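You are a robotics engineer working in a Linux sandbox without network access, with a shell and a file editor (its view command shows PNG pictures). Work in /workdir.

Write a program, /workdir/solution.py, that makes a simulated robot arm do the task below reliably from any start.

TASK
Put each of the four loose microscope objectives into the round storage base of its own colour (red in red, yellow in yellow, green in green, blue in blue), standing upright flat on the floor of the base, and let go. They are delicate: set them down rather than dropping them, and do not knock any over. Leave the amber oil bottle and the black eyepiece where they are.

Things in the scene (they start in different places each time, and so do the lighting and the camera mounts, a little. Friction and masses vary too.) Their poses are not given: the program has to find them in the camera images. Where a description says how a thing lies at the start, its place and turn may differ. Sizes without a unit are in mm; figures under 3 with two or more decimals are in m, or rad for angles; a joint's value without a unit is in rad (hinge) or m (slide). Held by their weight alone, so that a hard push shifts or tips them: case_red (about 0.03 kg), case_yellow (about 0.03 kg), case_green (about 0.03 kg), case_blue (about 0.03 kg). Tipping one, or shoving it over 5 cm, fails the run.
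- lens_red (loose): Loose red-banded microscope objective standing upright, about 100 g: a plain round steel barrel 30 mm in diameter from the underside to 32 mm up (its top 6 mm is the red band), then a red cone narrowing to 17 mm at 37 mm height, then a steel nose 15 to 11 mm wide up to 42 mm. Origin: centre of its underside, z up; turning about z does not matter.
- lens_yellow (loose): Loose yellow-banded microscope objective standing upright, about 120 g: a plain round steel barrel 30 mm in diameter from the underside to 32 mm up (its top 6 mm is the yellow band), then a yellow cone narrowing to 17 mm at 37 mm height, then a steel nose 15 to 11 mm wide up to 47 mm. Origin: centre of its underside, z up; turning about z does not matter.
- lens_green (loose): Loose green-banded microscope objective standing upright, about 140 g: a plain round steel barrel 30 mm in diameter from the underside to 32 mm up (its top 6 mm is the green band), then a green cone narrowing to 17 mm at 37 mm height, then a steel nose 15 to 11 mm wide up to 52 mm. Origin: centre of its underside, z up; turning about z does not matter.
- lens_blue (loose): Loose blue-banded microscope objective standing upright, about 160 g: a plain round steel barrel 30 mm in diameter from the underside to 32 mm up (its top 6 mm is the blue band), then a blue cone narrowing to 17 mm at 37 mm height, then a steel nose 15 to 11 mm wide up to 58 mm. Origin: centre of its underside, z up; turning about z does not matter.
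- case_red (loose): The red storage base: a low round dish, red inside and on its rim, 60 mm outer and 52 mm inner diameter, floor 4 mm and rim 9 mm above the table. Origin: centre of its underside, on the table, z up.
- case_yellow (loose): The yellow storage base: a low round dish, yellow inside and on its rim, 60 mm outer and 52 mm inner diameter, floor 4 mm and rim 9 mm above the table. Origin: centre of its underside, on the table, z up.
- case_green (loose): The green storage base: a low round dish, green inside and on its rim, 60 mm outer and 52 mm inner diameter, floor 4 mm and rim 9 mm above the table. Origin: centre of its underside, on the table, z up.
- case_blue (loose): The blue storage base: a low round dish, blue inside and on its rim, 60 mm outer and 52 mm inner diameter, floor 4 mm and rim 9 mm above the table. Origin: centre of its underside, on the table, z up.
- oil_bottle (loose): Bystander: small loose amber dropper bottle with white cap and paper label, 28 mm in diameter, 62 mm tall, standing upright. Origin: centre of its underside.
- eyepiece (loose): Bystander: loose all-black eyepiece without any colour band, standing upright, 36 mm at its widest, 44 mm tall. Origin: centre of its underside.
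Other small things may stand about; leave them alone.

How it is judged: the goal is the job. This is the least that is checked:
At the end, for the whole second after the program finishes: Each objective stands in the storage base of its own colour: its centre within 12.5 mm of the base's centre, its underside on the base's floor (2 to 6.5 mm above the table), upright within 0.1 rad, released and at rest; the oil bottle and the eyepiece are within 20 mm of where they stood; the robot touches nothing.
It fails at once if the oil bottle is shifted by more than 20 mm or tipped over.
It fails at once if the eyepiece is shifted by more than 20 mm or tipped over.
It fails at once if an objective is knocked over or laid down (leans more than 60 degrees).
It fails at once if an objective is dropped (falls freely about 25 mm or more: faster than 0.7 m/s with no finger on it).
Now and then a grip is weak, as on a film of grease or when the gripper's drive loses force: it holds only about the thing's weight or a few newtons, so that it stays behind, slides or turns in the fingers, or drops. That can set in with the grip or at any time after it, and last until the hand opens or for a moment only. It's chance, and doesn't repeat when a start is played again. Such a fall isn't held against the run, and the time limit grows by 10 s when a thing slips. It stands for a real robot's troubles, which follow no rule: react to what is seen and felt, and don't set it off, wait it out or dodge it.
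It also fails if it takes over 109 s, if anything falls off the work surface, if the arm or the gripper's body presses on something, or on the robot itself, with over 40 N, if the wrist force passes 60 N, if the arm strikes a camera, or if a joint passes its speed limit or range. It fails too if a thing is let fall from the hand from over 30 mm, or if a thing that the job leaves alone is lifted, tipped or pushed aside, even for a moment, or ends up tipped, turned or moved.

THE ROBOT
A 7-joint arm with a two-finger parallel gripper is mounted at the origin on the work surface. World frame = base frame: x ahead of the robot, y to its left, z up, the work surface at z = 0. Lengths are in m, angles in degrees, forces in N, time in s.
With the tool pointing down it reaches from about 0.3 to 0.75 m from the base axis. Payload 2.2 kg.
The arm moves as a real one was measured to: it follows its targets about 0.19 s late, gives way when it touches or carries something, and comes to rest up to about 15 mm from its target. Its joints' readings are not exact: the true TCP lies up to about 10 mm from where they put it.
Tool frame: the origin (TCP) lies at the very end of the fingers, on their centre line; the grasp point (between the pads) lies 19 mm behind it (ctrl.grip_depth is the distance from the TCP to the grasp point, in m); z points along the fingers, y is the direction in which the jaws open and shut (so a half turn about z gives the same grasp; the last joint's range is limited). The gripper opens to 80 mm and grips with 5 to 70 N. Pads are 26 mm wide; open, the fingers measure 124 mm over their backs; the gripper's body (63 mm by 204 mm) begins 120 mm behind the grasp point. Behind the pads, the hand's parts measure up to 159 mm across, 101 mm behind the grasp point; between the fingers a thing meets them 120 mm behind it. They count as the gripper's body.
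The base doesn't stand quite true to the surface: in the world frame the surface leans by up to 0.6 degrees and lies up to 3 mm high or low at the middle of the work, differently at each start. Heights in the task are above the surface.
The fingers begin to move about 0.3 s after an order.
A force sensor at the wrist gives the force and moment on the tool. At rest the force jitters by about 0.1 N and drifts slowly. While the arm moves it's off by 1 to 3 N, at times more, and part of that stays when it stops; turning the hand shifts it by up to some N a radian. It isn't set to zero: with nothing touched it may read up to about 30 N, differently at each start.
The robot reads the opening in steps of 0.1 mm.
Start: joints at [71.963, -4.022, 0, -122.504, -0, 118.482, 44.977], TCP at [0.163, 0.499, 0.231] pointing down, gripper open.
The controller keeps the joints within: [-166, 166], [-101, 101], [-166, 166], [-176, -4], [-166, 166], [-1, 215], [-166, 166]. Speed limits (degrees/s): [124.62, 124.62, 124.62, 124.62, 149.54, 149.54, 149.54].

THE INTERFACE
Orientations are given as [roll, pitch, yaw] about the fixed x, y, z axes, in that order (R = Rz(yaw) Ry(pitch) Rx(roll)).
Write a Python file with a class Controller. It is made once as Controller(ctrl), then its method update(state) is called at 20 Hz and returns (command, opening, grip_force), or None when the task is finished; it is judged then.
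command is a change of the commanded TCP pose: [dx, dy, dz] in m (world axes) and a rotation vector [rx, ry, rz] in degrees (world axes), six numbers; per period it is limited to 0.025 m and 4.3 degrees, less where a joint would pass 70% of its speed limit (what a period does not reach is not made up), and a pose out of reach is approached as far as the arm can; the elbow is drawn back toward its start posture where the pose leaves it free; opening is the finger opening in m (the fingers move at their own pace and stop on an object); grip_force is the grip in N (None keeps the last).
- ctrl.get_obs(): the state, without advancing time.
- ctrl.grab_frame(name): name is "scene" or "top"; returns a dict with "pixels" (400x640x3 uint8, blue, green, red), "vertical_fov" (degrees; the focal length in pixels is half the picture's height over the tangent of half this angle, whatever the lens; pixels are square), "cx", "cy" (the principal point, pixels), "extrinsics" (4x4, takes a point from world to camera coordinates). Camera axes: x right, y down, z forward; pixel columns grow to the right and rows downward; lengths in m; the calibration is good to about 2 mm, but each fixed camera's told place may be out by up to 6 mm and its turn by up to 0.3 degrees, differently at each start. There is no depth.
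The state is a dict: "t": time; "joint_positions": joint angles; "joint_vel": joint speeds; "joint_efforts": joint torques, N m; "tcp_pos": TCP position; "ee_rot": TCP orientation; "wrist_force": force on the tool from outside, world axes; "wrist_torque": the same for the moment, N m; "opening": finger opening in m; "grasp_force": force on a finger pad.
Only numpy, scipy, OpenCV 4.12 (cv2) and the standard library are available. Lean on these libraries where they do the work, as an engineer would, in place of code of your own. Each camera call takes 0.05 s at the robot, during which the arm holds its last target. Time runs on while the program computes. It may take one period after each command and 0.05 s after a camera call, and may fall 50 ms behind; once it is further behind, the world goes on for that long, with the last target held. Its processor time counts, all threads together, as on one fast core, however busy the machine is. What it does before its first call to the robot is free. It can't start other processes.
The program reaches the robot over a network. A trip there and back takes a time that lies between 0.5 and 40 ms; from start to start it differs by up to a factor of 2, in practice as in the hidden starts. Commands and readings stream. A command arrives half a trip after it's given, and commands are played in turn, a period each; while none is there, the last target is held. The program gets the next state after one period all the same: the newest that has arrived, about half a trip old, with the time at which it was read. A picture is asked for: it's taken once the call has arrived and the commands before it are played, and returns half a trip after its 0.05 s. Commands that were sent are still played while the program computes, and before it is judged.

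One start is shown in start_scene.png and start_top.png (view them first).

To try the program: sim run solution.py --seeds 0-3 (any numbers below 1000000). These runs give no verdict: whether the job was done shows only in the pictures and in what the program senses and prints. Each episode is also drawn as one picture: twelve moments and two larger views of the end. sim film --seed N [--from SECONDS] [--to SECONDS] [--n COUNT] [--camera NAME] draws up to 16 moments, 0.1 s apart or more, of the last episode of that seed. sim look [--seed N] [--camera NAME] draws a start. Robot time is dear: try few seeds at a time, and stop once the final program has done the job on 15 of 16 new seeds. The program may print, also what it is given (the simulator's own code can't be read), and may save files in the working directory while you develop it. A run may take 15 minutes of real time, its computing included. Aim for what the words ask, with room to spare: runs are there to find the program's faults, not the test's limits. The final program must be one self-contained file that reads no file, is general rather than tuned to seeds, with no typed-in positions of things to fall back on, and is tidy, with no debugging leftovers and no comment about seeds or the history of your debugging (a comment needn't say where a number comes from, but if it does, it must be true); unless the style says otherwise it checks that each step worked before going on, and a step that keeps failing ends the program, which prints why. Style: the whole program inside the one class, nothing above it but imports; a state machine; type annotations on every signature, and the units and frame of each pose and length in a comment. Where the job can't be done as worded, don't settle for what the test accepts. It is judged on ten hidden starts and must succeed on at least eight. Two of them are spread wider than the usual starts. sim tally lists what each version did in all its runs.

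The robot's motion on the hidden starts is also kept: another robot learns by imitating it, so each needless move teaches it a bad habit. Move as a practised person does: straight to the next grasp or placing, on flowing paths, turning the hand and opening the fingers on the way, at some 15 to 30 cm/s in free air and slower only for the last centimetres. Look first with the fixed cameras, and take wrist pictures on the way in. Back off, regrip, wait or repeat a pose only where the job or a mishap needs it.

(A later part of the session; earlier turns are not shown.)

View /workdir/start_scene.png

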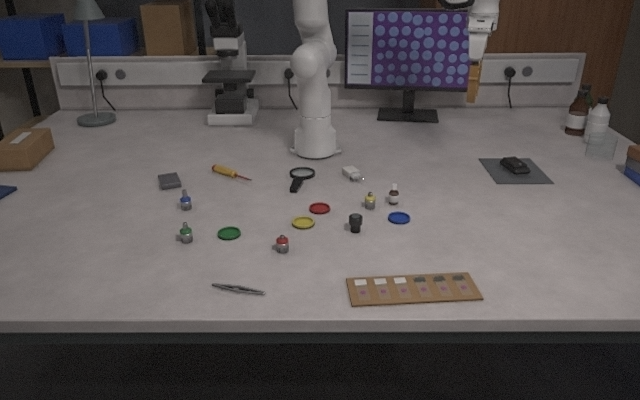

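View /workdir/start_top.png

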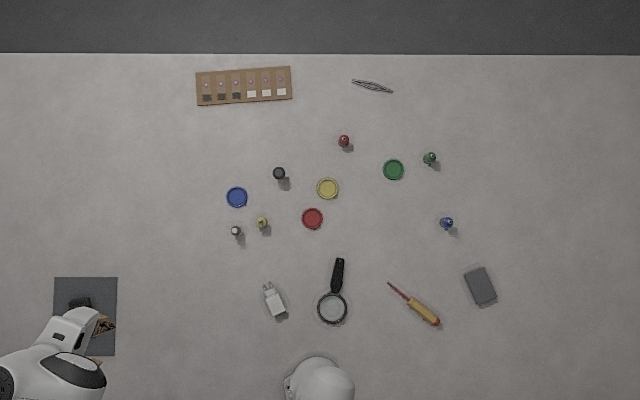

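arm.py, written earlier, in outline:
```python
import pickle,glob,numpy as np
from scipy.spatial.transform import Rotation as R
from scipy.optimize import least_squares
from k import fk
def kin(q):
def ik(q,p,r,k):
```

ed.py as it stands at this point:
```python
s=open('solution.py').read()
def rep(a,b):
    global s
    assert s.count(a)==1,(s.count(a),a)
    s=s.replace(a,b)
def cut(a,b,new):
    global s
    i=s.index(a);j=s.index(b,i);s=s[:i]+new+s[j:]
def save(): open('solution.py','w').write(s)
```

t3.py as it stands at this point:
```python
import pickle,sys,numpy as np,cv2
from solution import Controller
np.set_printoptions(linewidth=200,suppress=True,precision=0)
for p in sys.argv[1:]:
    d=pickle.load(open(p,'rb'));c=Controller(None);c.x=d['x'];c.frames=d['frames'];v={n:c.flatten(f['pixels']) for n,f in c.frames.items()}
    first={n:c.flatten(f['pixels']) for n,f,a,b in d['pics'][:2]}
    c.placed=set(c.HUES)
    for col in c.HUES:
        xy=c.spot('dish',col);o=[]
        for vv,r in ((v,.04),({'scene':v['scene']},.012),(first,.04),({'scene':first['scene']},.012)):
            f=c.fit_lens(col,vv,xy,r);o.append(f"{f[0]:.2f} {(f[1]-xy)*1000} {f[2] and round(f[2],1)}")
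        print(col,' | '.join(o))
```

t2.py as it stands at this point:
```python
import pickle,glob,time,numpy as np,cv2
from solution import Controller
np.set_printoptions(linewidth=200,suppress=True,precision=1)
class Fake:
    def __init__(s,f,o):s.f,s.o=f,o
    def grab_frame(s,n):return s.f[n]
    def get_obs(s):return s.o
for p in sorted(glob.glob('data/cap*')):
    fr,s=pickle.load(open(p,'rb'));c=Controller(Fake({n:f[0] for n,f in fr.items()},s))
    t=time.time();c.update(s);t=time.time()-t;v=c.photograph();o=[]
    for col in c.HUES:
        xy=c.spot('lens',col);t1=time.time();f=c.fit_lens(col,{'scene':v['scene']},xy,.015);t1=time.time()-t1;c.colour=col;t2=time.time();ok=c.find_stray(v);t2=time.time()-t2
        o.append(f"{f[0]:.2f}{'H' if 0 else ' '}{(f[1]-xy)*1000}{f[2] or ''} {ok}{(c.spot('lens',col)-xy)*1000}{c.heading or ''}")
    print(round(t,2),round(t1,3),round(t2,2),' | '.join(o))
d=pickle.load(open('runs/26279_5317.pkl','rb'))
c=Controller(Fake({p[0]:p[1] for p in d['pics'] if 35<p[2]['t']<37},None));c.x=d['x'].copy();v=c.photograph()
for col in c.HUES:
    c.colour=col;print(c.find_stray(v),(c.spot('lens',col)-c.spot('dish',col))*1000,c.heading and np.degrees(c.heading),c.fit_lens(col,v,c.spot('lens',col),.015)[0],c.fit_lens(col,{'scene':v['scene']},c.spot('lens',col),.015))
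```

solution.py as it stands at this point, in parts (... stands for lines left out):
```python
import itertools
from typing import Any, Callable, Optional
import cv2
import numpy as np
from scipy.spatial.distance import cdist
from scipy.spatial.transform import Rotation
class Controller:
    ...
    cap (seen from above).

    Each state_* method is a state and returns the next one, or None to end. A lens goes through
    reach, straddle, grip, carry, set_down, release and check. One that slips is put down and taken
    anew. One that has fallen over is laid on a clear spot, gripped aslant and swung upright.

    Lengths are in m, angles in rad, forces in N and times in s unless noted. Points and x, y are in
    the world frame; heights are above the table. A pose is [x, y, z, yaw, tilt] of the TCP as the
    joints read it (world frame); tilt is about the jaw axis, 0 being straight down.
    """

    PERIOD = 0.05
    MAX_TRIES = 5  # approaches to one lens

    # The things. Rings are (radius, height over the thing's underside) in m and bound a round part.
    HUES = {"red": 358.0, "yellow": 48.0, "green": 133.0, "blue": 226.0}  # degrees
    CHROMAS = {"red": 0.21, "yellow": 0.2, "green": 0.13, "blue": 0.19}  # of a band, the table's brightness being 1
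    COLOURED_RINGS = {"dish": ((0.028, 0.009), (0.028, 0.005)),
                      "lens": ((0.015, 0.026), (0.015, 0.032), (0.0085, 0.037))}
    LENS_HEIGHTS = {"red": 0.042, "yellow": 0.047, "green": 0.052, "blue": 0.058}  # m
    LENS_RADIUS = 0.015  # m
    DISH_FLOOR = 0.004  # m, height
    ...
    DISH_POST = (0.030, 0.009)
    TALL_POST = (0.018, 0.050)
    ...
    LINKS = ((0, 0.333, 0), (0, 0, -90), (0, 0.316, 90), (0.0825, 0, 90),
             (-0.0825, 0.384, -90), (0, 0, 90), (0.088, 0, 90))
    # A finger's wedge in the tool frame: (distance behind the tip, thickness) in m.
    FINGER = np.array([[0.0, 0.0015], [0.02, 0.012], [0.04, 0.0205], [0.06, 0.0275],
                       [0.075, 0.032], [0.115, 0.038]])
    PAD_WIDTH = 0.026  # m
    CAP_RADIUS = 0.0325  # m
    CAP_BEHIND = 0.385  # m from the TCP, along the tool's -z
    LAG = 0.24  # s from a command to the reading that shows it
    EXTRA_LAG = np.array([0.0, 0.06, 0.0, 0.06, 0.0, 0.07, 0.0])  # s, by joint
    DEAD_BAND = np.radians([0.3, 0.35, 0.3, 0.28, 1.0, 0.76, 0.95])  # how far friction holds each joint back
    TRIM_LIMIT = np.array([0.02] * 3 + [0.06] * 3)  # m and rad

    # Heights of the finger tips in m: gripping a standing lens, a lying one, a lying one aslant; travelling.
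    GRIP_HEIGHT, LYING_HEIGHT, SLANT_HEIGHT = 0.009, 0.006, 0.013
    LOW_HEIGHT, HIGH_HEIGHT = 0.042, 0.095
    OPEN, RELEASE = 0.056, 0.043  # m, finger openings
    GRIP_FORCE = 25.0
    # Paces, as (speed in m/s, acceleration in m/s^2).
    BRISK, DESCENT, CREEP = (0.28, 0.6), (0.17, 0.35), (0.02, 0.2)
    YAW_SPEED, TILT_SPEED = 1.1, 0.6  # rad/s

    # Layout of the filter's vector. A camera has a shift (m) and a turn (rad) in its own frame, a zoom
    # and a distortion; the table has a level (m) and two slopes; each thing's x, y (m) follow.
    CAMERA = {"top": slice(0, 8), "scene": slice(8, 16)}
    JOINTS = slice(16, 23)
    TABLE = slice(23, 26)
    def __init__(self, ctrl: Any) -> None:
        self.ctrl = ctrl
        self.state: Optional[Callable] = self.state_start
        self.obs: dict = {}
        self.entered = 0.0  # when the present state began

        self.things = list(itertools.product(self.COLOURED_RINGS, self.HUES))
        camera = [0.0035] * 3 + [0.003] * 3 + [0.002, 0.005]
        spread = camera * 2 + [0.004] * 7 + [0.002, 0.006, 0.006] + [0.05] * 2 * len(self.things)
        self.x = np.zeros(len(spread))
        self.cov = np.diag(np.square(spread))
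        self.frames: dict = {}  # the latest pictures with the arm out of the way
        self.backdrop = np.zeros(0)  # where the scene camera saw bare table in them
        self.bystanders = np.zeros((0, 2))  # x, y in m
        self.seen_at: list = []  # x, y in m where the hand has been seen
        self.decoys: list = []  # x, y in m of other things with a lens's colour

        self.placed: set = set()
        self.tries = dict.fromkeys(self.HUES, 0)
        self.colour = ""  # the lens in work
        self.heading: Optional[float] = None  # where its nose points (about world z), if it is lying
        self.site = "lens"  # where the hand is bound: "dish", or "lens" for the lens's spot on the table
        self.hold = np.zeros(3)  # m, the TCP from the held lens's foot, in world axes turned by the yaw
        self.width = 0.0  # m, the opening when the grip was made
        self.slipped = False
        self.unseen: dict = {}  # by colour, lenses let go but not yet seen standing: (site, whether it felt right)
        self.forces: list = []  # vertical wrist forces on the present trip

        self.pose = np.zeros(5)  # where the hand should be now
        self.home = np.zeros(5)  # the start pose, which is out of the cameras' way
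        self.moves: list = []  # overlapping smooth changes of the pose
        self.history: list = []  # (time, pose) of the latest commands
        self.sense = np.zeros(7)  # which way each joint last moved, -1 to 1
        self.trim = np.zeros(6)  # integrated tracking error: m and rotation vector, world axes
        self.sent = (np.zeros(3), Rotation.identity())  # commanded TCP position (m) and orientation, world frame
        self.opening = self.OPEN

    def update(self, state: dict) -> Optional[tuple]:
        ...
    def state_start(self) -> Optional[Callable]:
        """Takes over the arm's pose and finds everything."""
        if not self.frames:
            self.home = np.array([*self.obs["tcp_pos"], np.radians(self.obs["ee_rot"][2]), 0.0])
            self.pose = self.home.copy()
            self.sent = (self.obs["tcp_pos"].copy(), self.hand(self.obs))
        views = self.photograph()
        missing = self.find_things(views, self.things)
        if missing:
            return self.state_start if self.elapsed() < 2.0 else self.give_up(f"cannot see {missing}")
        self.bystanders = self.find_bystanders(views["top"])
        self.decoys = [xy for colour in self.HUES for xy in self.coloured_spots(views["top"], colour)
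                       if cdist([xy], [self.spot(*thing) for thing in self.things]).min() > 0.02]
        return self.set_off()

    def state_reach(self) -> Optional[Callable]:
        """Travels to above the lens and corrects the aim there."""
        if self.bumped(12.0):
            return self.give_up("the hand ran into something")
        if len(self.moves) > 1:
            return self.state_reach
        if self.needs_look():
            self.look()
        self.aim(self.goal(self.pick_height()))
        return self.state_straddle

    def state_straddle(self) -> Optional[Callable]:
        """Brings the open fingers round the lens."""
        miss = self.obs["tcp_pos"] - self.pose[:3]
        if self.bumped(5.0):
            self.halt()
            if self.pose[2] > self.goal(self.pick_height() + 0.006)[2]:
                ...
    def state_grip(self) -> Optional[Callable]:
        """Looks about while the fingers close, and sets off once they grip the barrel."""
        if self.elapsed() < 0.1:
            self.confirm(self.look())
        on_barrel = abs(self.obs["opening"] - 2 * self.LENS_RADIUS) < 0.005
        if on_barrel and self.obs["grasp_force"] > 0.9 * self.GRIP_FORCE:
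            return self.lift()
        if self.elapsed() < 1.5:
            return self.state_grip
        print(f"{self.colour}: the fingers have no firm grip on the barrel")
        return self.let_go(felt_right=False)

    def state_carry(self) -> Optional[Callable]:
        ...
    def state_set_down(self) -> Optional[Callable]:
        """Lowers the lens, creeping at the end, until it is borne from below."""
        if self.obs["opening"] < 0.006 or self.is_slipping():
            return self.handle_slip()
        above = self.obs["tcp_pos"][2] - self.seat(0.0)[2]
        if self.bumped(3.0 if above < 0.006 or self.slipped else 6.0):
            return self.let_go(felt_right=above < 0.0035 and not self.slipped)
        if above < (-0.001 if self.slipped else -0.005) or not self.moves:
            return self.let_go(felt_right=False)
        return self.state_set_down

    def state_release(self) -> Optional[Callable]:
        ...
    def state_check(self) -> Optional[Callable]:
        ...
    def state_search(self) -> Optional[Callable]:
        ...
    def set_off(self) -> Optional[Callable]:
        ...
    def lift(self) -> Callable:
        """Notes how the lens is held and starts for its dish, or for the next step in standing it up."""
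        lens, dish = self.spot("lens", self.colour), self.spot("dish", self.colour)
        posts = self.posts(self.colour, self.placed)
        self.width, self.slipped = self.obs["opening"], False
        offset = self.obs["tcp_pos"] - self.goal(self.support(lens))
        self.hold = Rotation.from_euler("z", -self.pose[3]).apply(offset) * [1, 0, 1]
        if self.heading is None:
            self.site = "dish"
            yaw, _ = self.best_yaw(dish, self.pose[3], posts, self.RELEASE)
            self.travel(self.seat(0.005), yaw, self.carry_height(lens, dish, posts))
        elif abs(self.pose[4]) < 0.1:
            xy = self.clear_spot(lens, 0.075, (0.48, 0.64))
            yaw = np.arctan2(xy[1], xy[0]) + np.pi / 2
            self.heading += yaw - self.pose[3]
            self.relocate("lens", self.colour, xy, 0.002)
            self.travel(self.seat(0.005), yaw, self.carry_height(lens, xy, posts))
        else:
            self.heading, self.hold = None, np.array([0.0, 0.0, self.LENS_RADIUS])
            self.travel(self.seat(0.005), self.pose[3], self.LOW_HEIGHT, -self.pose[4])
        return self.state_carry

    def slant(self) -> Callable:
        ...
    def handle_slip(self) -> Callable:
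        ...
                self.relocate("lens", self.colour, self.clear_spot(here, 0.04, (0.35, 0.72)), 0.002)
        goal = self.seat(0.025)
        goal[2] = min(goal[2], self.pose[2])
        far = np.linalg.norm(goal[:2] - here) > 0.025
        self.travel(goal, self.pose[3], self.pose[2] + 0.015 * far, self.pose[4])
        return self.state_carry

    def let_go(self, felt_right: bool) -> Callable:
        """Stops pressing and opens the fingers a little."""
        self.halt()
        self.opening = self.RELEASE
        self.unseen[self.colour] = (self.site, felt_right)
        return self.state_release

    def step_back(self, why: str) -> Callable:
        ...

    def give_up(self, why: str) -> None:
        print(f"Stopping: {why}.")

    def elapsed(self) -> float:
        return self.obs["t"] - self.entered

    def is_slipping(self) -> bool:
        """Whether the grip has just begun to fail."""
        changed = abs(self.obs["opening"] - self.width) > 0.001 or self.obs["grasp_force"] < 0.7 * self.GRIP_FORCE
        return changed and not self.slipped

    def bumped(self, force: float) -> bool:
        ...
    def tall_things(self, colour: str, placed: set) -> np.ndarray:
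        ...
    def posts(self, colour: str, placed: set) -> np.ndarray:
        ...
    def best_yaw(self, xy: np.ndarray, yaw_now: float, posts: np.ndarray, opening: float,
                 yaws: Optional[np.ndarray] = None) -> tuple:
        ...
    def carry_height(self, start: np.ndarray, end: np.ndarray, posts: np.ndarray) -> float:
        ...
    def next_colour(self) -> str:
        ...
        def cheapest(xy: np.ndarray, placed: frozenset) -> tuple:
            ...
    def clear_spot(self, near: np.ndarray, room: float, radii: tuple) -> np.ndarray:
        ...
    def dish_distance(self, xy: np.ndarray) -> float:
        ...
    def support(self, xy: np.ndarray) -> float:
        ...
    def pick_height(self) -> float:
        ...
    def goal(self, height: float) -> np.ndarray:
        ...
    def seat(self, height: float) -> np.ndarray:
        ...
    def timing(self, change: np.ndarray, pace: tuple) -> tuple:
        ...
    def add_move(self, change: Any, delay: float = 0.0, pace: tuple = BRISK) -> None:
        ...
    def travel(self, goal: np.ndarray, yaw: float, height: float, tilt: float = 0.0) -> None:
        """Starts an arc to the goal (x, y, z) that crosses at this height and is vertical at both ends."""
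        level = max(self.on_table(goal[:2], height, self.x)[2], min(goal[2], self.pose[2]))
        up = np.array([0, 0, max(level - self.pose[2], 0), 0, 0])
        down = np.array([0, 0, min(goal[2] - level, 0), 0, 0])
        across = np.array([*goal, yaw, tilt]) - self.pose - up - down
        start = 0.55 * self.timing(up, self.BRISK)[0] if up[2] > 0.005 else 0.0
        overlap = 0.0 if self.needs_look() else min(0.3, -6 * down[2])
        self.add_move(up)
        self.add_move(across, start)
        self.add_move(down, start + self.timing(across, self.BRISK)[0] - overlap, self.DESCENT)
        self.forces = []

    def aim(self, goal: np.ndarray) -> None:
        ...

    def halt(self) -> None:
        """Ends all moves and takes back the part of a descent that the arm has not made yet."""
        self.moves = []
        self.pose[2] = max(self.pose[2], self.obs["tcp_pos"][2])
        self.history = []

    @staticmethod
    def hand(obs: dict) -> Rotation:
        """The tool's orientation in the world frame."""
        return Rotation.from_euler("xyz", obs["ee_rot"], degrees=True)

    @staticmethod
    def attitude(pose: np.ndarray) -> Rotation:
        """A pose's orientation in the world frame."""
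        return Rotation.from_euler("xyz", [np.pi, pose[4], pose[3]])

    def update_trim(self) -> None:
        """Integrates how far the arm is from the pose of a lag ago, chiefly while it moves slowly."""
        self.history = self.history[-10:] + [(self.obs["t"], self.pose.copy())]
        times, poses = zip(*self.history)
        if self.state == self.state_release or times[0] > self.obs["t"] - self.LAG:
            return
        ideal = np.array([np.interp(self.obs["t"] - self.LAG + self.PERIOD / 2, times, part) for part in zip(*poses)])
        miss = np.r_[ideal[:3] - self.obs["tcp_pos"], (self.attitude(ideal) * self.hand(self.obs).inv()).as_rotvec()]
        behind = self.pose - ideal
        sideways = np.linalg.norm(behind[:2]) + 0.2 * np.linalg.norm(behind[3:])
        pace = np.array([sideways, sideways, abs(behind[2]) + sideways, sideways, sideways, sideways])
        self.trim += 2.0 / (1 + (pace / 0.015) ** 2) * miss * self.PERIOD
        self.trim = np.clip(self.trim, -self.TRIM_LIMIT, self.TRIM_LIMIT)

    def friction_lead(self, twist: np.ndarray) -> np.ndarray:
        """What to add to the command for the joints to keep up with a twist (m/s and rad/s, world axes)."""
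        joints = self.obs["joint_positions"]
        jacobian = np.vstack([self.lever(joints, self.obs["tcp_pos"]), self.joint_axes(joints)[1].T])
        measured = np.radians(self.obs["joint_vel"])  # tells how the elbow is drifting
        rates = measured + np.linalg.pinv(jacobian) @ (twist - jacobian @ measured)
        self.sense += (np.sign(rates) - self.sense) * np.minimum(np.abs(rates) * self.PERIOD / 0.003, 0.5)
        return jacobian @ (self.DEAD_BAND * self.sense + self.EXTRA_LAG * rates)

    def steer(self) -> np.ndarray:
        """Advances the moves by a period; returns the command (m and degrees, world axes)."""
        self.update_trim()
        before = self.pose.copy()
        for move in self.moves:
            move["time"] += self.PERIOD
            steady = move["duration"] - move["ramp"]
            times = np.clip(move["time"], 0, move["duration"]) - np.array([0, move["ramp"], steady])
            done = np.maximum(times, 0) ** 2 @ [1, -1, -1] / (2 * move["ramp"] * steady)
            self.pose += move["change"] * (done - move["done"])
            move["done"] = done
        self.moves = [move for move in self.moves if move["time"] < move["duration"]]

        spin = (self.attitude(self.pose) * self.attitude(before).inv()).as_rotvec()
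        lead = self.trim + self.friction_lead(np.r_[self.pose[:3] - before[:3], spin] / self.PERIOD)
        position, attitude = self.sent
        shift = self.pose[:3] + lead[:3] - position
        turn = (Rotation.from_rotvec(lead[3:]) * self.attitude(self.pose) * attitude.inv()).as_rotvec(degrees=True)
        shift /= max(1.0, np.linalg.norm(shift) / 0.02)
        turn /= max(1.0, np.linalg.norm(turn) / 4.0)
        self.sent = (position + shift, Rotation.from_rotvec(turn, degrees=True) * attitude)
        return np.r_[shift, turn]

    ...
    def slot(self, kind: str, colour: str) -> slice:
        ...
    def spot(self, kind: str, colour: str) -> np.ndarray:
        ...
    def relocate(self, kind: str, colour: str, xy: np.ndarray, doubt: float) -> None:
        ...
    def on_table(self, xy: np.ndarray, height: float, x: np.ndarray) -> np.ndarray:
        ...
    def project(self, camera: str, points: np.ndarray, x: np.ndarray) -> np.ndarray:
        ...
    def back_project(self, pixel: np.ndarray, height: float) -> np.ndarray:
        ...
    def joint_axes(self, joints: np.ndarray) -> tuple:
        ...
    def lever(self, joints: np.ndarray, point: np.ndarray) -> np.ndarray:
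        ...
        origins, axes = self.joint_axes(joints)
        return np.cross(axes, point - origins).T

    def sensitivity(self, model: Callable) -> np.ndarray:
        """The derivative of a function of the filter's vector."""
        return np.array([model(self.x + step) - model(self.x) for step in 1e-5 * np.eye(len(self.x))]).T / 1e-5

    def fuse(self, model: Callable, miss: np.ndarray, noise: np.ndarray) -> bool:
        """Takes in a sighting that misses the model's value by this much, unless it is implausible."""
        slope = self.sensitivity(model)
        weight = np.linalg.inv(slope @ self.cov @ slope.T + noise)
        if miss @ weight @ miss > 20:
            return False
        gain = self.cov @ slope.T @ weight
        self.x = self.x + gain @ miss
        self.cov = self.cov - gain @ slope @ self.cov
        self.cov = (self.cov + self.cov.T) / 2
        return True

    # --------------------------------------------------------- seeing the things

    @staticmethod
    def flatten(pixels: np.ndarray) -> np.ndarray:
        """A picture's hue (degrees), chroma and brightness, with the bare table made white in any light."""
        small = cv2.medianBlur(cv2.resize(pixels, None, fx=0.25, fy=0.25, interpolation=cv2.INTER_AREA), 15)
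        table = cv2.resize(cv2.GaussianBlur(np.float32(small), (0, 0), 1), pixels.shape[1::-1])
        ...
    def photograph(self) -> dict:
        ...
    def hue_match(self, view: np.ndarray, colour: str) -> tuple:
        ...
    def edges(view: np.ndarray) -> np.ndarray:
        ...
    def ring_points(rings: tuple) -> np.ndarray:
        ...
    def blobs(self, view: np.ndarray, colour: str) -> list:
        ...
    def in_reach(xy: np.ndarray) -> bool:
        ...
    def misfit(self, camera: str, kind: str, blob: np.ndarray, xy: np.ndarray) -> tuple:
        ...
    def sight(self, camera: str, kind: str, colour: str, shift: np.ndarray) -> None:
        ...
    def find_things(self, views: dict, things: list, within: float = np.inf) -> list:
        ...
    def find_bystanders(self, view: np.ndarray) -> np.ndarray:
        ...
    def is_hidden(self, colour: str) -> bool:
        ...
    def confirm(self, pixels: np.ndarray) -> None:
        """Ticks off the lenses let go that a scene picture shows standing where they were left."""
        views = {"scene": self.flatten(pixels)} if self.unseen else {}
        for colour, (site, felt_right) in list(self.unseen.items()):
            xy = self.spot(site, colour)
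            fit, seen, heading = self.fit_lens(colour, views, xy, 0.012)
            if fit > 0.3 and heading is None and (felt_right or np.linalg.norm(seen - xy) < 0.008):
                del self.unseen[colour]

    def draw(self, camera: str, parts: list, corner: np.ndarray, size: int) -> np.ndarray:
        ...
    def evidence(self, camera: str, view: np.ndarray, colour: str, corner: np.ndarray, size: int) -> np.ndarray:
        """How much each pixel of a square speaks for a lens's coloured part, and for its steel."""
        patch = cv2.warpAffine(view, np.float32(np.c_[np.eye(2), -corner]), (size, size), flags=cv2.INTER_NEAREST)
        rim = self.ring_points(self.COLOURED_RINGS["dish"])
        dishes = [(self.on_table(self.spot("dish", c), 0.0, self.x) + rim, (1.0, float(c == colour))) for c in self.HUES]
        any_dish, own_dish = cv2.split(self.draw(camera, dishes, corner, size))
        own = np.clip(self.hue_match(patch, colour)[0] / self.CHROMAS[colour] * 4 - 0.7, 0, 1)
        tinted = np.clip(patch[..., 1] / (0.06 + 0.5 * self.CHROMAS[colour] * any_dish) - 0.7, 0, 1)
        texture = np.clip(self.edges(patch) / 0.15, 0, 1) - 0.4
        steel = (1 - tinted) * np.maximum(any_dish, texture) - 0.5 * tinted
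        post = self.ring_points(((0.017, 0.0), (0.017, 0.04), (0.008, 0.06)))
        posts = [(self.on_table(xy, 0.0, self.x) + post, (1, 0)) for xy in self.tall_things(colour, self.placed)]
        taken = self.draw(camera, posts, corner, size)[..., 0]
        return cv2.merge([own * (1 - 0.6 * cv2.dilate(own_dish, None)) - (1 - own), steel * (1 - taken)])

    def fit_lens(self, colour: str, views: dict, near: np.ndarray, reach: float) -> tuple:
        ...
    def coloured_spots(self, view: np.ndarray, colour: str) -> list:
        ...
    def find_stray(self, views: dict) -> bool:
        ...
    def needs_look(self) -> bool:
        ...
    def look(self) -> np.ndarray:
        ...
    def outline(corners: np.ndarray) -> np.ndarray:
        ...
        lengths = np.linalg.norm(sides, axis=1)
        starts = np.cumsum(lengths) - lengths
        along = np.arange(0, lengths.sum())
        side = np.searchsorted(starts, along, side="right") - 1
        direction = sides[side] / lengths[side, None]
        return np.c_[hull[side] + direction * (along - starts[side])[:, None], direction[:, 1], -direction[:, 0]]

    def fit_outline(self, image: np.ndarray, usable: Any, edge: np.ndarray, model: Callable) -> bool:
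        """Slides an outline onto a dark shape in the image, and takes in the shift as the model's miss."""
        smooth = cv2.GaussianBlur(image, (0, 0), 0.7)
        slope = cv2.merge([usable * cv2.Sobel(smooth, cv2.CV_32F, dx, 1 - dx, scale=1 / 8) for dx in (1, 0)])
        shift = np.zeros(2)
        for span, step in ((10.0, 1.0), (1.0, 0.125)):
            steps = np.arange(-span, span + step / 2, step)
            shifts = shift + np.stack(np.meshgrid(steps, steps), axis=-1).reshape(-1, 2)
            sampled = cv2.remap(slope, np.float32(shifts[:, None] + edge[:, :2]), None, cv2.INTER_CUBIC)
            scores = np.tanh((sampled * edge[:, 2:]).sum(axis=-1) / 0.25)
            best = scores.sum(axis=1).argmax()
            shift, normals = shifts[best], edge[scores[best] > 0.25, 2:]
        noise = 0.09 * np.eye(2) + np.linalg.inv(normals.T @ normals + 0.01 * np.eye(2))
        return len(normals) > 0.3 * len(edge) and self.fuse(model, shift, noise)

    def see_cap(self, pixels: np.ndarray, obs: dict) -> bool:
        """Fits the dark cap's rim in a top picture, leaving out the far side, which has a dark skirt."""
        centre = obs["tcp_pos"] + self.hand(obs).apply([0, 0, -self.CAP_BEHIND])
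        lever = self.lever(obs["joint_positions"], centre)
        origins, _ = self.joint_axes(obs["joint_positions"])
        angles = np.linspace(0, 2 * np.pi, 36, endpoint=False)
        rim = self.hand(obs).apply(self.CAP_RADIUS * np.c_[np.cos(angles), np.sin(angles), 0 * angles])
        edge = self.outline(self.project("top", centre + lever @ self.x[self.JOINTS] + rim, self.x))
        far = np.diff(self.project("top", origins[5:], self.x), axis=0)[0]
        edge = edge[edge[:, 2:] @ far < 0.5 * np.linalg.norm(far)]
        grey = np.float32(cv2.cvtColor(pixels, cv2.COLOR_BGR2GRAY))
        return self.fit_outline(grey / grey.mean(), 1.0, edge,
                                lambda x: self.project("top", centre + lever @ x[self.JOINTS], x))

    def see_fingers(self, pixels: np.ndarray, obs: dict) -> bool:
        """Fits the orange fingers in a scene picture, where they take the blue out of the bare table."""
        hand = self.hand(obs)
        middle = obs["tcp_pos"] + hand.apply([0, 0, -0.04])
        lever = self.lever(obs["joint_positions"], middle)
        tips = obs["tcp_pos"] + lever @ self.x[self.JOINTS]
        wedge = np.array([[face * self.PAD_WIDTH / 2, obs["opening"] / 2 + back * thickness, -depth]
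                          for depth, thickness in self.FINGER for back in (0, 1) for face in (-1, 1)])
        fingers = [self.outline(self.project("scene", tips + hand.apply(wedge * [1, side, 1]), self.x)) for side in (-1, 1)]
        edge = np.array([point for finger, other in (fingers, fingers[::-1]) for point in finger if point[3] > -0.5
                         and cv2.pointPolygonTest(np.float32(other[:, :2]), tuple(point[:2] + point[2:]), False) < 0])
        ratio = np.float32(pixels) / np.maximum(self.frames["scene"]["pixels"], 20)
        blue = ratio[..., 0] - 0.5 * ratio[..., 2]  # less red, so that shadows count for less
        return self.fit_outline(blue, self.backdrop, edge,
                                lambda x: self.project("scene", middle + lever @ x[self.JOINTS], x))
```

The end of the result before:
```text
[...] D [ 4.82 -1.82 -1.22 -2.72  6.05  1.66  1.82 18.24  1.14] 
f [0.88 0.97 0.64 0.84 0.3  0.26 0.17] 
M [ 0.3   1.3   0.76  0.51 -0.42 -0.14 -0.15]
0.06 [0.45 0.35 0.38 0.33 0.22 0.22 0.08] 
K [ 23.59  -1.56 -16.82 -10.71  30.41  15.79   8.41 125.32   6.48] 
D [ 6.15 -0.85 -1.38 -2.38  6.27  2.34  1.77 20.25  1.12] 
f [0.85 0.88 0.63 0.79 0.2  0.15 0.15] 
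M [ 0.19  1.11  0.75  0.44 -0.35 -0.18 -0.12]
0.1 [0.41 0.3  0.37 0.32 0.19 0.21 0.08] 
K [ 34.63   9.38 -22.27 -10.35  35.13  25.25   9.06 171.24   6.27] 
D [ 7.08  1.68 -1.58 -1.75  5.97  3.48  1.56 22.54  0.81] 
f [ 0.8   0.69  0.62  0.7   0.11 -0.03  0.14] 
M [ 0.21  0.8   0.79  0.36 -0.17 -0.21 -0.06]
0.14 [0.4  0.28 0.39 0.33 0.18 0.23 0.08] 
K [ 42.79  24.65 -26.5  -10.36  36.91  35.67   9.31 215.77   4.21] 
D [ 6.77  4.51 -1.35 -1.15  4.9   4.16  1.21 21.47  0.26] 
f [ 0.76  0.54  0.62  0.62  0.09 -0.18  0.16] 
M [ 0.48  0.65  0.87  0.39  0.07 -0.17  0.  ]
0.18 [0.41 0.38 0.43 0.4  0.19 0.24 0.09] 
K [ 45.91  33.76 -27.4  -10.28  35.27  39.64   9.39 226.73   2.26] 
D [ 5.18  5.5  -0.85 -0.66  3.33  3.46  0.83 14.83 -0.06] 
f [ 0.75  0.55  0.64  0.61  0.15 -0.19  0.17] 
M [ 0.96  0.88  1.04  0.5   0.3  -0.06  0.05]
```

```bash
cd /workdir; cat > id5.py <<'E'
import pickle,numpy as np
from scipy.optimize import least_squares
np.set_printoptions(linewidth=220,suppress=True,precision=3)
MS=[4.97,.647,3.23,3.59,1.23,1.67,1.65];CM=np.array([(.0039,.0021,-.048),(-.003,-.0287,.0035),(.0275,.0393,-.0665),(-.0532,.1044,.0275),(-.012,.041,-.038),(.06,-.014,-.0105),(0,0,.115)]);IN=[.01,.015,.03,.025,.025,.005,.012]
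def mass(L):
    ax=L[:,:3,2];o=L[:,:3,3];M=np.zeros((7,7))
    for k in range(7):
        m=(np.arange(7)<=k)[:,None];Jv=np.cross(ax,o[k]+L[k,:3,:3]@CM[k]-o)*m;M+=MS[k]*Jv@Jv.T+IN[k]*(ax*m)@(ax*m).T
    return M
def mats(p,J,M0,dt):
    Jf=J.copy();Kt=J[...,:3,:].swapaxes(-1,-2)@J[...,:3,:];Kr=J[...,3:,:].swapaxes(-1,-2)@J[...,3:,:]
    K=np.diag(p[:7])+p[7]*Kt+p[8]*Kr;Dm=np.diag(p[9:16])+p[16]*Kt+p[17]*Kr;M=M0+np.eye(7)*p[25]
    return K,M,M+dt*Dm+dt*dt*K
def step(K,M,A,e,v,f,bias,dt):
    rhs=(M@v[...,None])[...,0]+dt*((K@e[...,None])[...,0]+bias)
    w=v
    for _ in range(2):
        w=np.linalg.solve(A+np.eye(7)*(dt*f/np.sqrt(w*w+.004**2))[...,None],rhs[...,None])[...,0]
    return w
if __name__=='__main__':
  D=pickle.load(open('id.pkl','rb'));dt=.0125;N=200;seg=[]
  for d in D:
    M=np.array([mass(L) for L in d['L']]);t=d['t']
    st=[i for i in range(1,len(t)) if d['st'][i]!=d['st'][i-1] and d['st'][i] in('state_straddle',)]
    for i in st:
        T=t[i]-1.2+np.arange(N)*dt;k=np.searchsorted(t,T).clip(0,len(t)-1);it=lambda x,tt=t:np.stack([np.interp(T,tt,x[:,j]) for j in range(7)],1)
        seg.append(dict(d=d,T=T,J=d['J'][k],M=M[k],q=it(d['q']),v=it(d['v'])))
  J=np.array([s['J'] for s in seg]);M0=np.array([s['M'] for s in seg]);Q=np.array([s['q'] for s in seg]);V=np.array([s['v'] for s in seg]);print(len(seg))
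  def sim(p):
    K,M,A=mats(p,J,M0,dt);U=np.array([np.stack([np.interp(s['T']-p[26],s['d']['tc'],s['d']['qd'][:,j]) for j in range(7)],1) for s in seg])
    q=Q[:,0].copy();v=V[:,0].copy();o=np.empty_like(Q);w=U[:,0]-V[:,0]*p[27]
    for i in range(N):
        o[:,i]=q;w=w+(U[:,i]-w)*(1-np.exp(-dt/p[27]));v=step(K[:,i],M[:,i],A[:,i],w-q,v,p[18:25],p[28:35],dt);q=q+v*dt
    return ((J@(o-Q)[...,None])[...,0]*[1,1,1,.2,.2,.2])[:,30::4]*1000
  p0=np.r_[40,30,50,25,35,25,10,300,10,4,6,5,5,3,2,1,25,1,.8,.8,.7,.7,.5,.4,.2,.1,.1,.03,np.zeros(7)];sc=np.r_[p0[:28],[.5]*7]
  r=least_squares(lambda p:np.r_[sim(p).ravel(),(p-p0)/sc*8],p0,x_scale=sc,bounds=(np.r_[[1e-3]*28,[-9]*7],1e4),max_nfev=14,loss='soft_l1',f_scale=2)
  p=r.x;print('K',p[:9],'\nD',p[9:18],'\nf',p[18:25],p[25:28],'\nb',p[28:],sim(p0).std((0,1)),sim(p).std((0,1)));np.save('par.npy',p)
E
time python3 id5.py
```

```text
37
K [121.969  53.446 169.253  22.145  53.918  69.586   4.844 261.327   5.943] 
D [15.507  9.806 20.007  5.584  3.955  6.98   0.564 18.261  0.766] 
f [0.192 1.032 0.896 0.681 1.537 1.946 0.172] [0.038 0.12  0.025] 
b [ 0.087  0.514 -0.286  0.127 -0.202  0.44  -0.03 ] [3.421 2.417 1.977 1.596 1.594 1.423] [1.405 1.301 0.847 0.514 0.564 0.424]

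real	0m12.615s
user	0m15.099s
sys	0m2.038s
```

```bash
cd /workdir; cat > bench.py <<'E'
import numpy as np,sys
from arm import kin,ik,Q0,R,fk
from id5 import mats,step,mass
from solution import Controller
PAR=np.load('par.npy')
class Plant:
    def __init__(s,rng):
        s.p=PAR.copy();s.p[18:25]*=rng.uniform(.75,1.25,7);s.p[28:]*=rng.uniform(.5,1.5);s.q=Q0.copy();s.v=np.zeros(7);s.qd=Q0.copy();s.w=Q0.copy();s.P,s.R,_=kin(Q0);s.t=0;s.h=[Q0.copy()]*12
    def obs(s):
        a,b,s.J=kin(s.q);return dict(t=s.t,tcp_pos=a,ee_rot=R.from_matrix(b).as_euler('xyz',degrees=True),joint_positions=np.degrees(s.q),joint_vel=np.degrees(s.v))
    def go(s,cmd):
        s.P=s.P+cmd[:3];s.R=R.from_rotvec(cmd[3:],degrees=True).as_matrix()@s.R;old=s.qd;s.qd=ik(s.qd,s.P,s.R,.04)
        K,M,A=mats(s.p,s.J,mass(np.array(fk(s.q))),.0125)
        for k in range(4):
            s.h=s.h[1:]+[old+(s.qd-old)*(k+1)/4];s.w+=(s.h[-7]-s.w)*.39;s.v=step(K,M,A,s.w-s.q,s.v,s.p[18:25],s.p[28:],.0125);s.q=s.q+s.v*.0125
        s.t+=.05
def trial(seed,kw,show=False):
    rng=np.random.default_rng(seed);pl=Plant(rng);c=Controller(None);c.__dict__.update(kw);c.obs=pl.obs();c.pose=np.r_[c.obs['tcp_pos'],np.radians(72),0];c.sent=(c.obs['tcp_pos'].copy(),R.from_euler('xyz',c.obs['ee_rot'],degrees=True))
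    c.x[:]=0;c.needs_look=lambda:False;c.state=None;out=[]
    def tick():
        pl.go(c.steer());c.obs=pl.obs();return c.obs['tcp_pos']
    for k in range(8):
        r,b=rng.uniform(.42,.7),rng.uniform(-.55,.55);g=np.array([r*np.cos(b),r*np.sin(b),.01 if k%2==0 else .018]);H=.095 if k%2==0 or rng.random()<.5 else .042
        c.travel(g,b+rng.uniform(-.6,.9),H);t0=pl.t;tr=[]
        while c.moves:tr.append(tick())
        if k%2:c.add_move([0,0,-.005,0,0],0,c.CREEP)
        for _ in range(9 if k%2 else 15):tr.append(tick())
        tr=np.array(tr);e=np.linalg.norm(tr[:,:2]-g[:2],axis=1);top=np.argmax(tr[:,2]>H-.012);low=(tr[:,2]<(.042 if k%2==0 else .022))&(np.arange(len(tr))>top)
        out.append([e[low].max() if low.any() else e[-1],e[-1],abs(tr[-1,2]-c.pose[2]),max(c.pose[2]-tr[top:,2].min(),0),(pl.t-t0)/1000])
    return np.array(out)*1000
from multiprocessing import Pool
def score(kw,pool,n=8):
    o=np.concatenate(pool.starmap(trial,[(s,kw) for s in range(n)]));return o
if __name__=='__main__':
    np.set_printoptions(precision=1,suppress=True,linewidth=200)
    with Pool(4) as pool:
        o=score({},pool);print(o.mean(0),o.max(0))
E
export OMP_NUM_THREADS=1 OPENBLAS_NUM_THREADS=1; time python3 bench.py; python3 - <<'E'
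import numpy as np
from bench import *
np.set_printoptions(precision=3,suppress=True,linewidth=200)
for q in ([10,25,0,-120,0,145,20],[10,10,0,-140,0,150,20],[10,42,0,-88,0,130,20]):
    q=np.radians(q);J=kin(q)[2];K,M,A=mats(PAR,J,mass(np.array(fk(q))),1.);D=A-M-K;Ki=np.linalg.inv(K);i=np.ix_([1,3,5],[1,3,5]);j=np.ix_([0,2,4,6],[0,2,4,6])
    print(np.hstack([np.degrees(Ki*PAR[18:25])[i],(Ki@D)[i],(Ki@M)[i]]));print(np.hstack([np.degrees(Ki*PAR[18:25])[j],(Ki@D)[j],(Ki@M)[j]]),np.degrees(Ki@PAR[28:]))
E
```

```text
[6.  3.1 2.5 1.3 3. ] [9.3 7.1 5.9 4.6 5. ]
[[ 0.635  0.309  0.006  0.136  0.031 -0.001  0.015 -0.003 -0.   ]
 [ 0.469  0.566 -0.575  0.048  0.129 -0.01   0.003  0.007  0.001]
 [ 0.003 -0.201  1.43  -0.002 -0.018  0.1    0.003 -0.003  0.   ]]
[[ 0.063 -0.104 -0.064  0.024  0.11  -0.016 -0.001 -0.     0.008  0.006 -0.     0.   ]
 [-0.022  0.218 -0.07   0.013 -0.014  0.105 -0.    -0.     0.003  0.003 -0.     0.   ]
 [-0.008 -0.041  1.487 -0.083 -0.008 -0.007  0.077  0.001 -0.004 -0.003  0.001 -0.   ]
 [ 0.027  0.07  -0.742  0.969 -0.014 -0.017  0.023  0.123  0.007  0.006 -0.     0.005]] [ 0.066  0.375 -0.073  0.209 -0.171  0.287 -0.081]
[[ 0.713  0.295  0.033  0.145  0.029 -0.001  0.014 -0.001 -0.   ]
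 [ 0.447  0.52  -0.566  0.046  0.124 -0.011  0.003  0.008  0.001]
 [ 0.017 -0.198  1.443 -0.001 -0.018  0.1    0.003 -0.004  0.   ]]
[[ 0.066 -0.088 -0.047  0.026  0.113 -0.013 -0.001 -0.     0.006  0.005 -0.     0.   ]
 [-0.019  0.234 -0.044  0.017 -0.011  0.108 -0.    -0.     0.003  0.003 -0.     0.   ]
 [-0.006 -0.026  1.504 -0.086 -0.006 -0.006  0.077  0.001 -0.003 -0.003  0.001 -0.   ]
 [ 0.029  0.091 -0.767  0.976 -0.012 -0.016  0.024  0.123  0.005  0.005 -0.     0.005]] [ 0.06   0.417 -0.081  0.192 -0.177  0.298 -0.084]
[[ 0.58   0.349 -0.036  0.13   0.036 -0.001  0.017 -0.005 -0.   ]
 [ 0.529  0.67  -0.583  0.053  0.14  -0.01   0.003  0.005  0.001]
 [-0.019 -0.204  1.385 -0.005 -0.018  0.099  0.004 -0.003  0.   ]]
[[ 0.058 -0.11  -0.116  0.024  0.107 -0.018 -0.001 -0.     0.011  0.007 -0.     0.   ]
 [-0.024  0.219 -0.116  0.01  -0.015  0.105  0.    -0.     0.002  0.002 -0.     0.   ]
 [-0.015 -0.068  1.429 -0.069 -0.011 -0.01   0.077  0.    -0.007 -0.005  0.001 -0.   ]
 [ 0.027  0.053 -0.618  0.954 -0.014 -0.016  0.018  0.123  0.008  0.006  0.     0.005]] [ 0.072  0.346 -0.067  0.256 -0.16   0.265 -0.089]

real	0m1.893s
user	0m5.682s
sys	0m0.131s
```

```bash
cd /workdir; python3 - <<'E'
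from ed import *
cut("    EXTRA_LAG =","    TRIM_LIMIT",'''    # Its servo, as fitted to recorded motion: a spring and a damper on each joint (N m/rad, N m s/rad) and
    # on the TCP (N/m and N s/m along, N m/rad and N m s/rad about world axes), against friction and a bias (N m).
    JOINT_SPRING, TCP_SPRING = np.diag([122, 53, 169, 22, 54, 70, 4.8]), np.diag([261] * 3 + [5.9] * 3)
    JOINT_DAMPER, TCP_DAMPER = np.diag([15.5, 9.8, 20, 5.6, 4, 7, 0.56]), np.diag([18] * 3 + [0.77] * 3)
    FRICTION = np.array([0.19, 1.03, 0.9, 0.68, 1.54, 1.95, 0.17])
    BIAS = np.array([0.09, 0.51, -0.29, 0.13, -0.2, 0.44, -0.03])
    TAU=0.1; GAIN=2.0; FS=1.0; SW=0.003; PACE=0.015; BS=1.0; OV=0.3
''')
rep("        return jacobian @ (self.DEAD_BAND * self.sense + self.EXTRA_LAG * rates)\n",'''        spring = self.JOINT_SPRING + jacobian.T @ self.TCP_SPRING @ jacobian
        damper = self.JOINT_DAMPER + jacobian.T @ self.TCP_DAMPER @ jacobian
        torque = self.FS*self.FRICTION * self.sense + damper @ rates - self.BS*self.BIAS
        return jacobian @ (np.linalg.solve(spring, torque) - self.TAU * rates)
''')
rep("/ 0.003, 0.5)","/ self.SW, 0.5)");rep("2.0 / (1 + (pace / 0.015)","self.GAIN / (1 + (pace / self.PACE)");rep("min(0.3, -6","min(self.OV, -6")
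save()
E
cat > b2.py <<'E'
from bench import *
np.set_printoptions(precision=1,suppress=True,linewidth=200)
with Pool(4) as pool:
    for kw in eval(sys.argv[1]):
        o=score(kw,pool,12);print(kw,o.mean(0),o.max(0))
E
export OMP_NUM_THREADS=1 OPENBLAS_NUM_THREADS=1; python3 b2.py "[{},{'GAIN':0},{'GAIN':1},{'GAIN':3},{'TAU':.13,'LAG':.26},{'TAU':.07,'LAG':.21},{'LAG':.21},{'LAG':.27},{'FS':.8},{'FS':1.15},{'SW':.001},{'SW':.006},{'PACE':.005},{'PACE':.04},{'OV':.15},{'OV':0},{'BRISK':(.28,.4)},{'DESCENT':(.13,.25)}]"
```

```text
{} [3.2 1.1 1.7 1.4 3. ] [4.5 3.2 3.8 4.  5. ]
{'GAIN': 0} [3.1 1.7 1.9 1.8 3. ] [5.3 4.3 5.  6.1 5. ]
{'GAIN': 1} [2.6 0.9 2.  1.3 3. ] [4.3 2.6 3.5 4.  5. ]
{'GAIN': 3} [3.6 1.6 1.3 1.4 3. ] [6.1 3.5 5.  4.3 5. ]
{'TAU': 0.13, 'LAG': 0.26} [3.  1.3 1.8 1.4 3. ] [4.8 3.5 3.6 4.4 5. ]
{'TAU': 0.07, 'LAG': 0.21} [3.6 1.2 1.5 1.7 3. ] [4.9 2.9 4.2 4.6 5. ]
{'LAG': 0.21} [2.9 1.3 1.5 2.1 3. ] [4.6 2.8 3.3 5.3 5. ]
{'LAG': 0.27} [3.5 1.1 1.9 0.9 3. ] [5.  3.5 4.9 3.1 5. ]
{'FS': 0.8} [3.2 1.3 1.7 1.2 3. ] [5.5 3.4 4.3 4.  5. ]
{'FS': 1.15} [3.3 1.1 1.7 1.5 3. ] [4.6 3.  4.6 4.3 5. ]
{'SW': 0.001} [3.1 1.1 1.7 1.3 3. ] [5.1 2.8 4.2 4.  5. ]
{'SW': 0.006} [3.3 1.2 1.7 1.4 3. ] [5.5 4.2 3.8 4.  5. ]
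{'PACE': 0.005} [2.9 1.1 2.2 1.1 3. ] [4.3 3.9 5.4 4.3 5. ]
{'PACE': 0.04} [3.7 1.2 1.2 1.6 3. ] [5.5 3.  3.5 4.8 5. ]
{'OV': 0.15} [3.1 1.1 1.7 1.4 3.1] [5.1 3.1 3.7 4.1 5.2]
{'OV': 0} [3.2 0.9 1.4 1.4 3.3] [5.4 2.8 3.1 4.2 5.3]
{'BRISK': (0.28, 0.4)} [3.  0.9 1.4 1.4 3.3] [4.9 2.3 3.6 4.2 5.2]
{'DESCENT': (0.13, 0.25)} [2.5 0.8 1.6 0.8 3.2] [4.3 3.5 3.7 2.4 5.2]
```

```bash
cd /workdir; python3 - <<'E'
from ed import *
rep("    TAU=0.1; GAIN=2.0; FS=1.0; SW=0.003; PACE=0.015; BS=1.0; OV=0.3\n","")
rep("self.FS*","");rep("self.BS*","");rep("self.TAU *","self.SERVO_LAG *");rep("/ self.SW, 0.5)","/ 0.002, 0.5)");rep("self.GAIN / (1 + (pace / self.PACE)","1.3 / (1 + (pace / 0.02)");rep("self.OV","0.3")
rep("    LAG = 0.24  # s from a command to the reading that shows it\n",'''    JOINT_ERRORS = np.array([0, -6, 3.4, -7, 25, -5, 0]) / 1000  # true angles less readings, as seen by the cameras
    LAG, SERVO_LAG = 0.245, 0.11  # s from a command to the reading that shows it, and the servo's share of that
''')
rep("(0.17, 0.35)","(0.16, 0.3)")
rep("[0.004] * 7 +","[0.004, 0.004, 0.004, 0.004, 0.008, 0.004, 0.004] +")
rep("        self.cov = np.diag(np.square(spread))\n","        self.x[self.JOINTS] = self.JOINT_ERRORS\n        self.cov = np.diag(np.square(spread))\n")
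cut("    @staticmethod\n    def hand(","    @staticmethod\n    def attitude",'''    def skew(self, obs: dict) -> np.ndarray:
        """The rotation vector (world axes) from the tool's orientation as read to the true one."""
        return self.x[self.JOINTS] @ self.joint_axes(obs["joint_positions"])[1]

    def hand(self, obs: dict) -> Rotation:
        """The tool's true orientation in the world frame."""
        return Rotation.from_rotvec(self.skew(obs)) * Rotation.from_euler("xyz", obs["ee_rot"], degrees=True)

''')
rep('self.sent = (self.obs["tcp_pos"].copy(), self.hand(self.obs))','self.sent = (self.obs["tcp_pos"].copy(), Rotation.from_euler("xyz", self.obs["ee_rot"], degrees=True))')
rep("        position, attitude = self.sent\n","        lead[3:] -= self.skew(self.obs)\n        position, attitude = self.sent\n")
rep('''A pose is [x, y, z, yaw, tilt] of the TCP as the
    joints read it (world frame); tilt is about the jaw axis, 0 being straight down.''','''A pose is [x, y, z, yaw, tilt] in the world frame:
    the TCP as the joints read it, and the hand's true turn; tilt is about the jaw axis, 0 being down.''')
cut("    def fuse(","    # --------------------------------------------------------- seeing the things",'''    def fuse(self, model: Callable, miss: np.ndarray, noise: np.ndarray) -> bool:
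        """Takes in a sighting that misses the model's value by this much; a surprising one counts for less."""
        slope = self.sensitivity(model)
        spread = slope @ self.cov @ slope.T
        surprise = miss @ np.linalg.solve(spread + noise, miss)
        if surprise > 40:
            return False
        gain = self.cov @ slope.T @ np.linalg.inv(spread + noise * max(1.0, surprise / 3) ** 2)
        self.x = self.x + gain @ miss
        self.cov = self.cov - gain @ slope @ self.cov
        self.cov = (self.cov + self.cov.T) / 2
        return True

''')
rep("edge: np.ndarray, model: Callable) -> bool:","edge: np.ndarray, model: Callable, blur: tuple) -> bool:")
rep('''and takes in the shift as the model's miss."""''','''and takes in the shift as the model's miss.

        blur is how far (pixels, across and down) even a good fit may be out.
        """''')
rep("noise = 0.09 * np.eye(2) + np.linalg.inv","noise = np.diag(np.square(blur)) + np.linalg.inv")
rep("centre + lever @ x[self.JOINTS], x))","centre + lever @ x[self.JOINTS], x), (0.3, 0.3))")
rep("middle + lever @ x[self.JOINTS], x))","middle + lever @ x[self.JOINTS], x), blur)")
rep("        return self.fit_outline(blue,","        blur = (0.3, 0.3 if tips[2] > 0.03 else 1.0)  # near the table the tips run into their shadow\n        return self.fit_outline(blue,")
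rep('''        changed = abs(self.obs["opening"] - self.width) > 0.001 or self.obs["grasp_force"] < 0.7 * self.GRIP_FORCE
        return changed and not self.slipped
''','''        return not self.slipped and not (self.on_barrel() and self.obs["grasp_force"] > 0.7 * self.GRIP_FORCE)
''')
rep("    def is_slipping(",'''    def on_barrel(self) -> bool:
        """Whether the opening is that of the barrel, less what the pads give."""
        return -0.006 < self.obs["opening"] - 2 * self.LENS_RADIUS < 0.003

    def is_slipping(''')
rep('''        on_barrel = abs(self.obs["opening"] - 2 * self.LENS_RADIUS) < 0.005
        if on_barrel and''','''        if self.on_barrel() and''')
rep('        self.width, self.slipped = self.obs["opening"], False\n','        self.slipped = False\n')
rep("        self.width = 0.0  # m, the opening when the grip was made\n","")
rep("(0.06 + 0.5 * self.CHROMAS[colour] * any_dish)","np.maximum(0.06, 0.42 * any_dish * cv2.dilate(patch[..., 1], np.ones((11, 11))))")
rep("(felt_right or np.linalg.norm(seen - xy) < 0.008)","(felt_right or np.linalg.norm(seen - xy) < 0.01)")
rep("return self.let_go(felt_right=above < 0.0035 and not self.slipped)","return self.put_down(felt_right=above < 0.0035 and not self.slipped)")
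rep('''or not self.moves:
            return self.let_go(felt_right=False)''','''or not self.moves:
            return self.put_down(felt_right=False)''')
rep("    def let_go(",'''    def put_down(self, felt_right: bool) -> Callable:
        """Lets go, noting just where the lens is left if that is on the table."""
        if self.site == "lens":
            self.x[self.slot("lens", self.colour)] += (self.obs["tcp_pos"] - self.seat(0.0))[:2]
        return self.let_go(felt_right)

    def let_go(''')
save()
E
python3 t3.py runs/268* runs/270*; python3 t2.py | tail -4; python3 bf.py >/dev/null; cat > rp.py <<'E'
import pickle,sys,numpy as np
from solution import Controller
np.set_printoptions(linewidth=220,suppress=True,precision=1)
class C(Controller):
    def fuse(s,m,miss,noise):s.m=miss;return super().fuse(m,miss,noise)
class F:
    def grab_frame(s,n):return s.f[n]
for p in sys.argv[1:]:
    d=pickle.load(open(p,'rb'));f=F();f.f={n:fr for n,fr,a,b in d['pics'][:2]};c=C(f);c.find_things(c.photograph(),c.things);o2=[];X=[]
    for n,px,o,x,cov in d['hs']:
        (c.see_cap if n=='top' else c.see_fingers)(px,o)
        if n=='scene':o2.append(str(c.m)+('^' if o['tcp_pos'][2]>.03 else ''))
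    print(p,' '.join(o2),(c.x[16:23]-c.JOINT_ERRORS)*1000)
E
python3 rp.py runs/*
```

```text
red 0.37 [-2.  1.] None | 0.56 [-4.  1.] None | 0.07 [ 13. -40.] 1.7 | 0.11 [-4. 11.] 0.0
yellow 0.31 [-2. -1.] None | 0.45 [-4. -1.] None | 0.02 [ 18. -40.] 1.9 | 0.05 [-2. -7.] 0.0
green 0.39 [-3. -1.] None | 0.63 [-3. -1.] None | 0.04 [  7. -11.] -0.7 | 0.12 [ 11. -12.] -0.5
blue 0.26 [1. 1.] None | 0.45 [-4.  2.] None | 0.02 [  8. -13.] -0.7 | 0.04 [  3. -12.] -0.5
red 0.36 [3. 2.] None | 0.60 [1. 1.] None | 0.05 [30. 39.] -2.3 | 0.08 [ 11. -12.] 0.5
yellow 0.36 [-7.  4.] None | 0.54 [-8.  3.] None | 0.03 [ 9. 39.] -1.2 | 0.06 [-9. 11.] 0.0
green 0.39 [1. 5.] None | 0.57 [-1.  4.] None | 0.11 [22. 39.] -2.3 | 0.25 [1. 0.] 1.0
blue 0.30 [1. 0.] None | 0.44 [-2. -1.] None | 0.03 [ 18. -11.] None | 0.06 [-12.   2.] -2.1
red 0.41 [-1.  6.] None | 0.59 [-2.  6.] None | 0.05 [ 5. 39.] -1.0 | 0.08 [-8. 11.] 0.0
yellow 0.32 [-3.  3.] None | 0.50 [-2.  3.] None | -0.00 [17. 12.] None | 0.05 [-4. 11.] 0.0
green 0.44 [-1.  6.] None | 0.61 [-2.  5.] None | 0.08 [  2. -32.] 1.9 | 0.08 [11. -8.] -0.5
blue 0.38 [-4.  4.] None | 0.56 [-4.  4.] None | -0.00 [15.  8.] None | 0.01 [-3. 11.] 0.5
red 0.40 [1. 1.] None | 0.58 [-1.  1.] None | 0.05 [ 19. -35.] 1.9 | 0.09 [ 7. 11.] 0.0
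yellow 0.38 [-3.  2.] None | 0.55 [-5.  1.] None | -0.02 [ 15. -33.] 1.2 | 0.04 [-5.  0.] 0.0
green 0.41 [2. 0.] None | 0.69 [1. 0.] None | 0.07 [14. -2.] -0.2 | 0.11 [11.  6.] 0.5
blue 0.38 [-3.  1.] None | 0.57 [-4.  1.] None | 0.03 [12. -4.] 0.0 | 0.09 [11.  9.] 0.5
red 0.32 [-9.  0.] None | 0.45 [-10.   0.] None | 0.04 [18. 38.] -1.9 | 0.08 [-5. -5.] 0.0
yellow 0.38 [4. 1.] None | 0.55 [2. 1.] None | 0.00 [19. 36.] -1.9 | 0.04 [  1. -12.] 0.0
green 0.43 [3. 1.] None | 0.62 [1. 1.] None | 0.05 [ 22. -30.] 1.2 | 0.10 [ 11. -12.] -0.5
blue 0.37 [-7.  8.] None | 0.51 [-8.  8.] None | 0.03 [18.  2.] None | 0.08 [  9. -12.] -0.5
red 0.33 [-1. -1.] None | 0.48 [-3. -1.] None | 0.07 [25. 38.] -2.1 | 0.11 [10. 11.] 0.0
yellow 0.30 [-5.  5.] None | 0.44 [-8.  6.] None | -0.01 [16. -4.] None | 0.05 [-7. -8.] 0.0
green 0.48 [4. 6.] None | 0.67 [1. 6.] None | 0.09 [  8. -34.] 1.9 | 0.15 [11. -8.] -0.5
blue 0.32 [-4.  2.] None | 0.47 [-4.  2.] None | -0.01 [17.  0.] None | 0.04 [11. 11.] 0.5
True [-3.  1.] None 0.35975090409655375 (np.float64(0.5313009587428215), array([ 0.6, -0.1]), None)
True [-2. -2.] None 0.37292036524269456 (np.float64(0.5087319528449497), array([0.5, 0. ]), None)
True [-5. -3.] None 0.3683252652441937 (np.float64(0.6096338178047823), array([0.4, 0.2]), None)
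True [ 146. -462.] 80.0 0.29306036713898137 (np.float64(0.2884320461664678), array([ 0.5, -0.2]), np.float64(1.0471975511965976))
runs/26262_9868.pkl [-2.   0.4]^ [-0.2  0. ] [0.  1.2]^ [-0.1  0.6] [0.  0.2]^ [-0.6  5.1] [-0.5 -0.4]^ [-0.1 -0.6] [-0.1 -0.8] [-0.4 -0.8] [-0.1 -1.8] [-0.1 -0.2] [  5.4   0.    3.   -0.5 -12.1   2.7   0. ]
runs/26279_5317.pkl [-2.8  0. ]^ [-0.9 -0.2] [0.9 0. ]^ [ 0.1 -0.1] [-0.1 -0.1] [-0.2 -0.5] [0.4 0.5] [0. 0.] [0.1 0.4] [-0.2 -1.4] [0.  0.4] [ 5.2  0.4 -0.3  1.6 -8.5  2.9 -0. ]
runs/26807_5317.pkl [-2.8 -0.2]^ [-0.6 -0.1] [0.8 0.1]^ [-0.2 -0.2] [-0.4  0.2]^ [0.2 0.2] [0.  0.1] [ 5.3  1.7  0.7  1.4 -9.   2.9  0. ]
runs/26826_3369.pkl [-1.5  0.6]^ [-0.2  2. ] [-0.2 -0.9]^ [-0.1  0. ]^ [-0.1  0.9] [ 0.  -0.5]^ [0. 0.] [-0.1  1. ] [-0.1  1.2] [ 6.3  0.1  1.7  1.3 -6.8  0.2 -0. ]
runs/27043_19337.pkl [-1.9  0. ]^ [-0.4  1.2] [-1.2 -1.5]^ [-0.2  0.5]^ [-0.5  0. ] [-0.2 -0.2] [ 0.4 -0.8]^ [ 0.1 -0.8] [  7.2   0.9  -2.1   2.5 -12.4  -2.4  -0.1]
runs/27046_13188.pkl [-2.4  0.9]^ [-0.5  0.2] [-0.1  0.1]^ [-0.4 -0.4] [-0.1 -0.2] [-0.2  0.1] [ 0.8 -0.2]^ [ 5.2  3.1 -0.5 -1.  -7.3  5.4  0. ]
runs/27052_10418.pkl [-1.  -0.6]^ [-0.2  1.1] [-0.8 -0.4]^ [-0.1  0. ] [-0.2  0.5]^ [-0.2 -0.6]^ [-0.1 -0.5] [-0.1  0. ] [-0.4 -0.9] [ 6.   0.8 -0.9 -1.6 -9.   1.   0. ]
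runs/27061_23190.pkl [-0.9  0.6]^ [-0.1  0.4] [-0.1  0.5] [-0.6  2.1]^ [-0.5  0.5] [-0.6 -0.4]^ [ 0.1 -0.4] [ 0.1 -0.4] [ 0.  -0.1] [  3.8   0.5   1.8   0.2 -12.5   1.2  -0.1]
```

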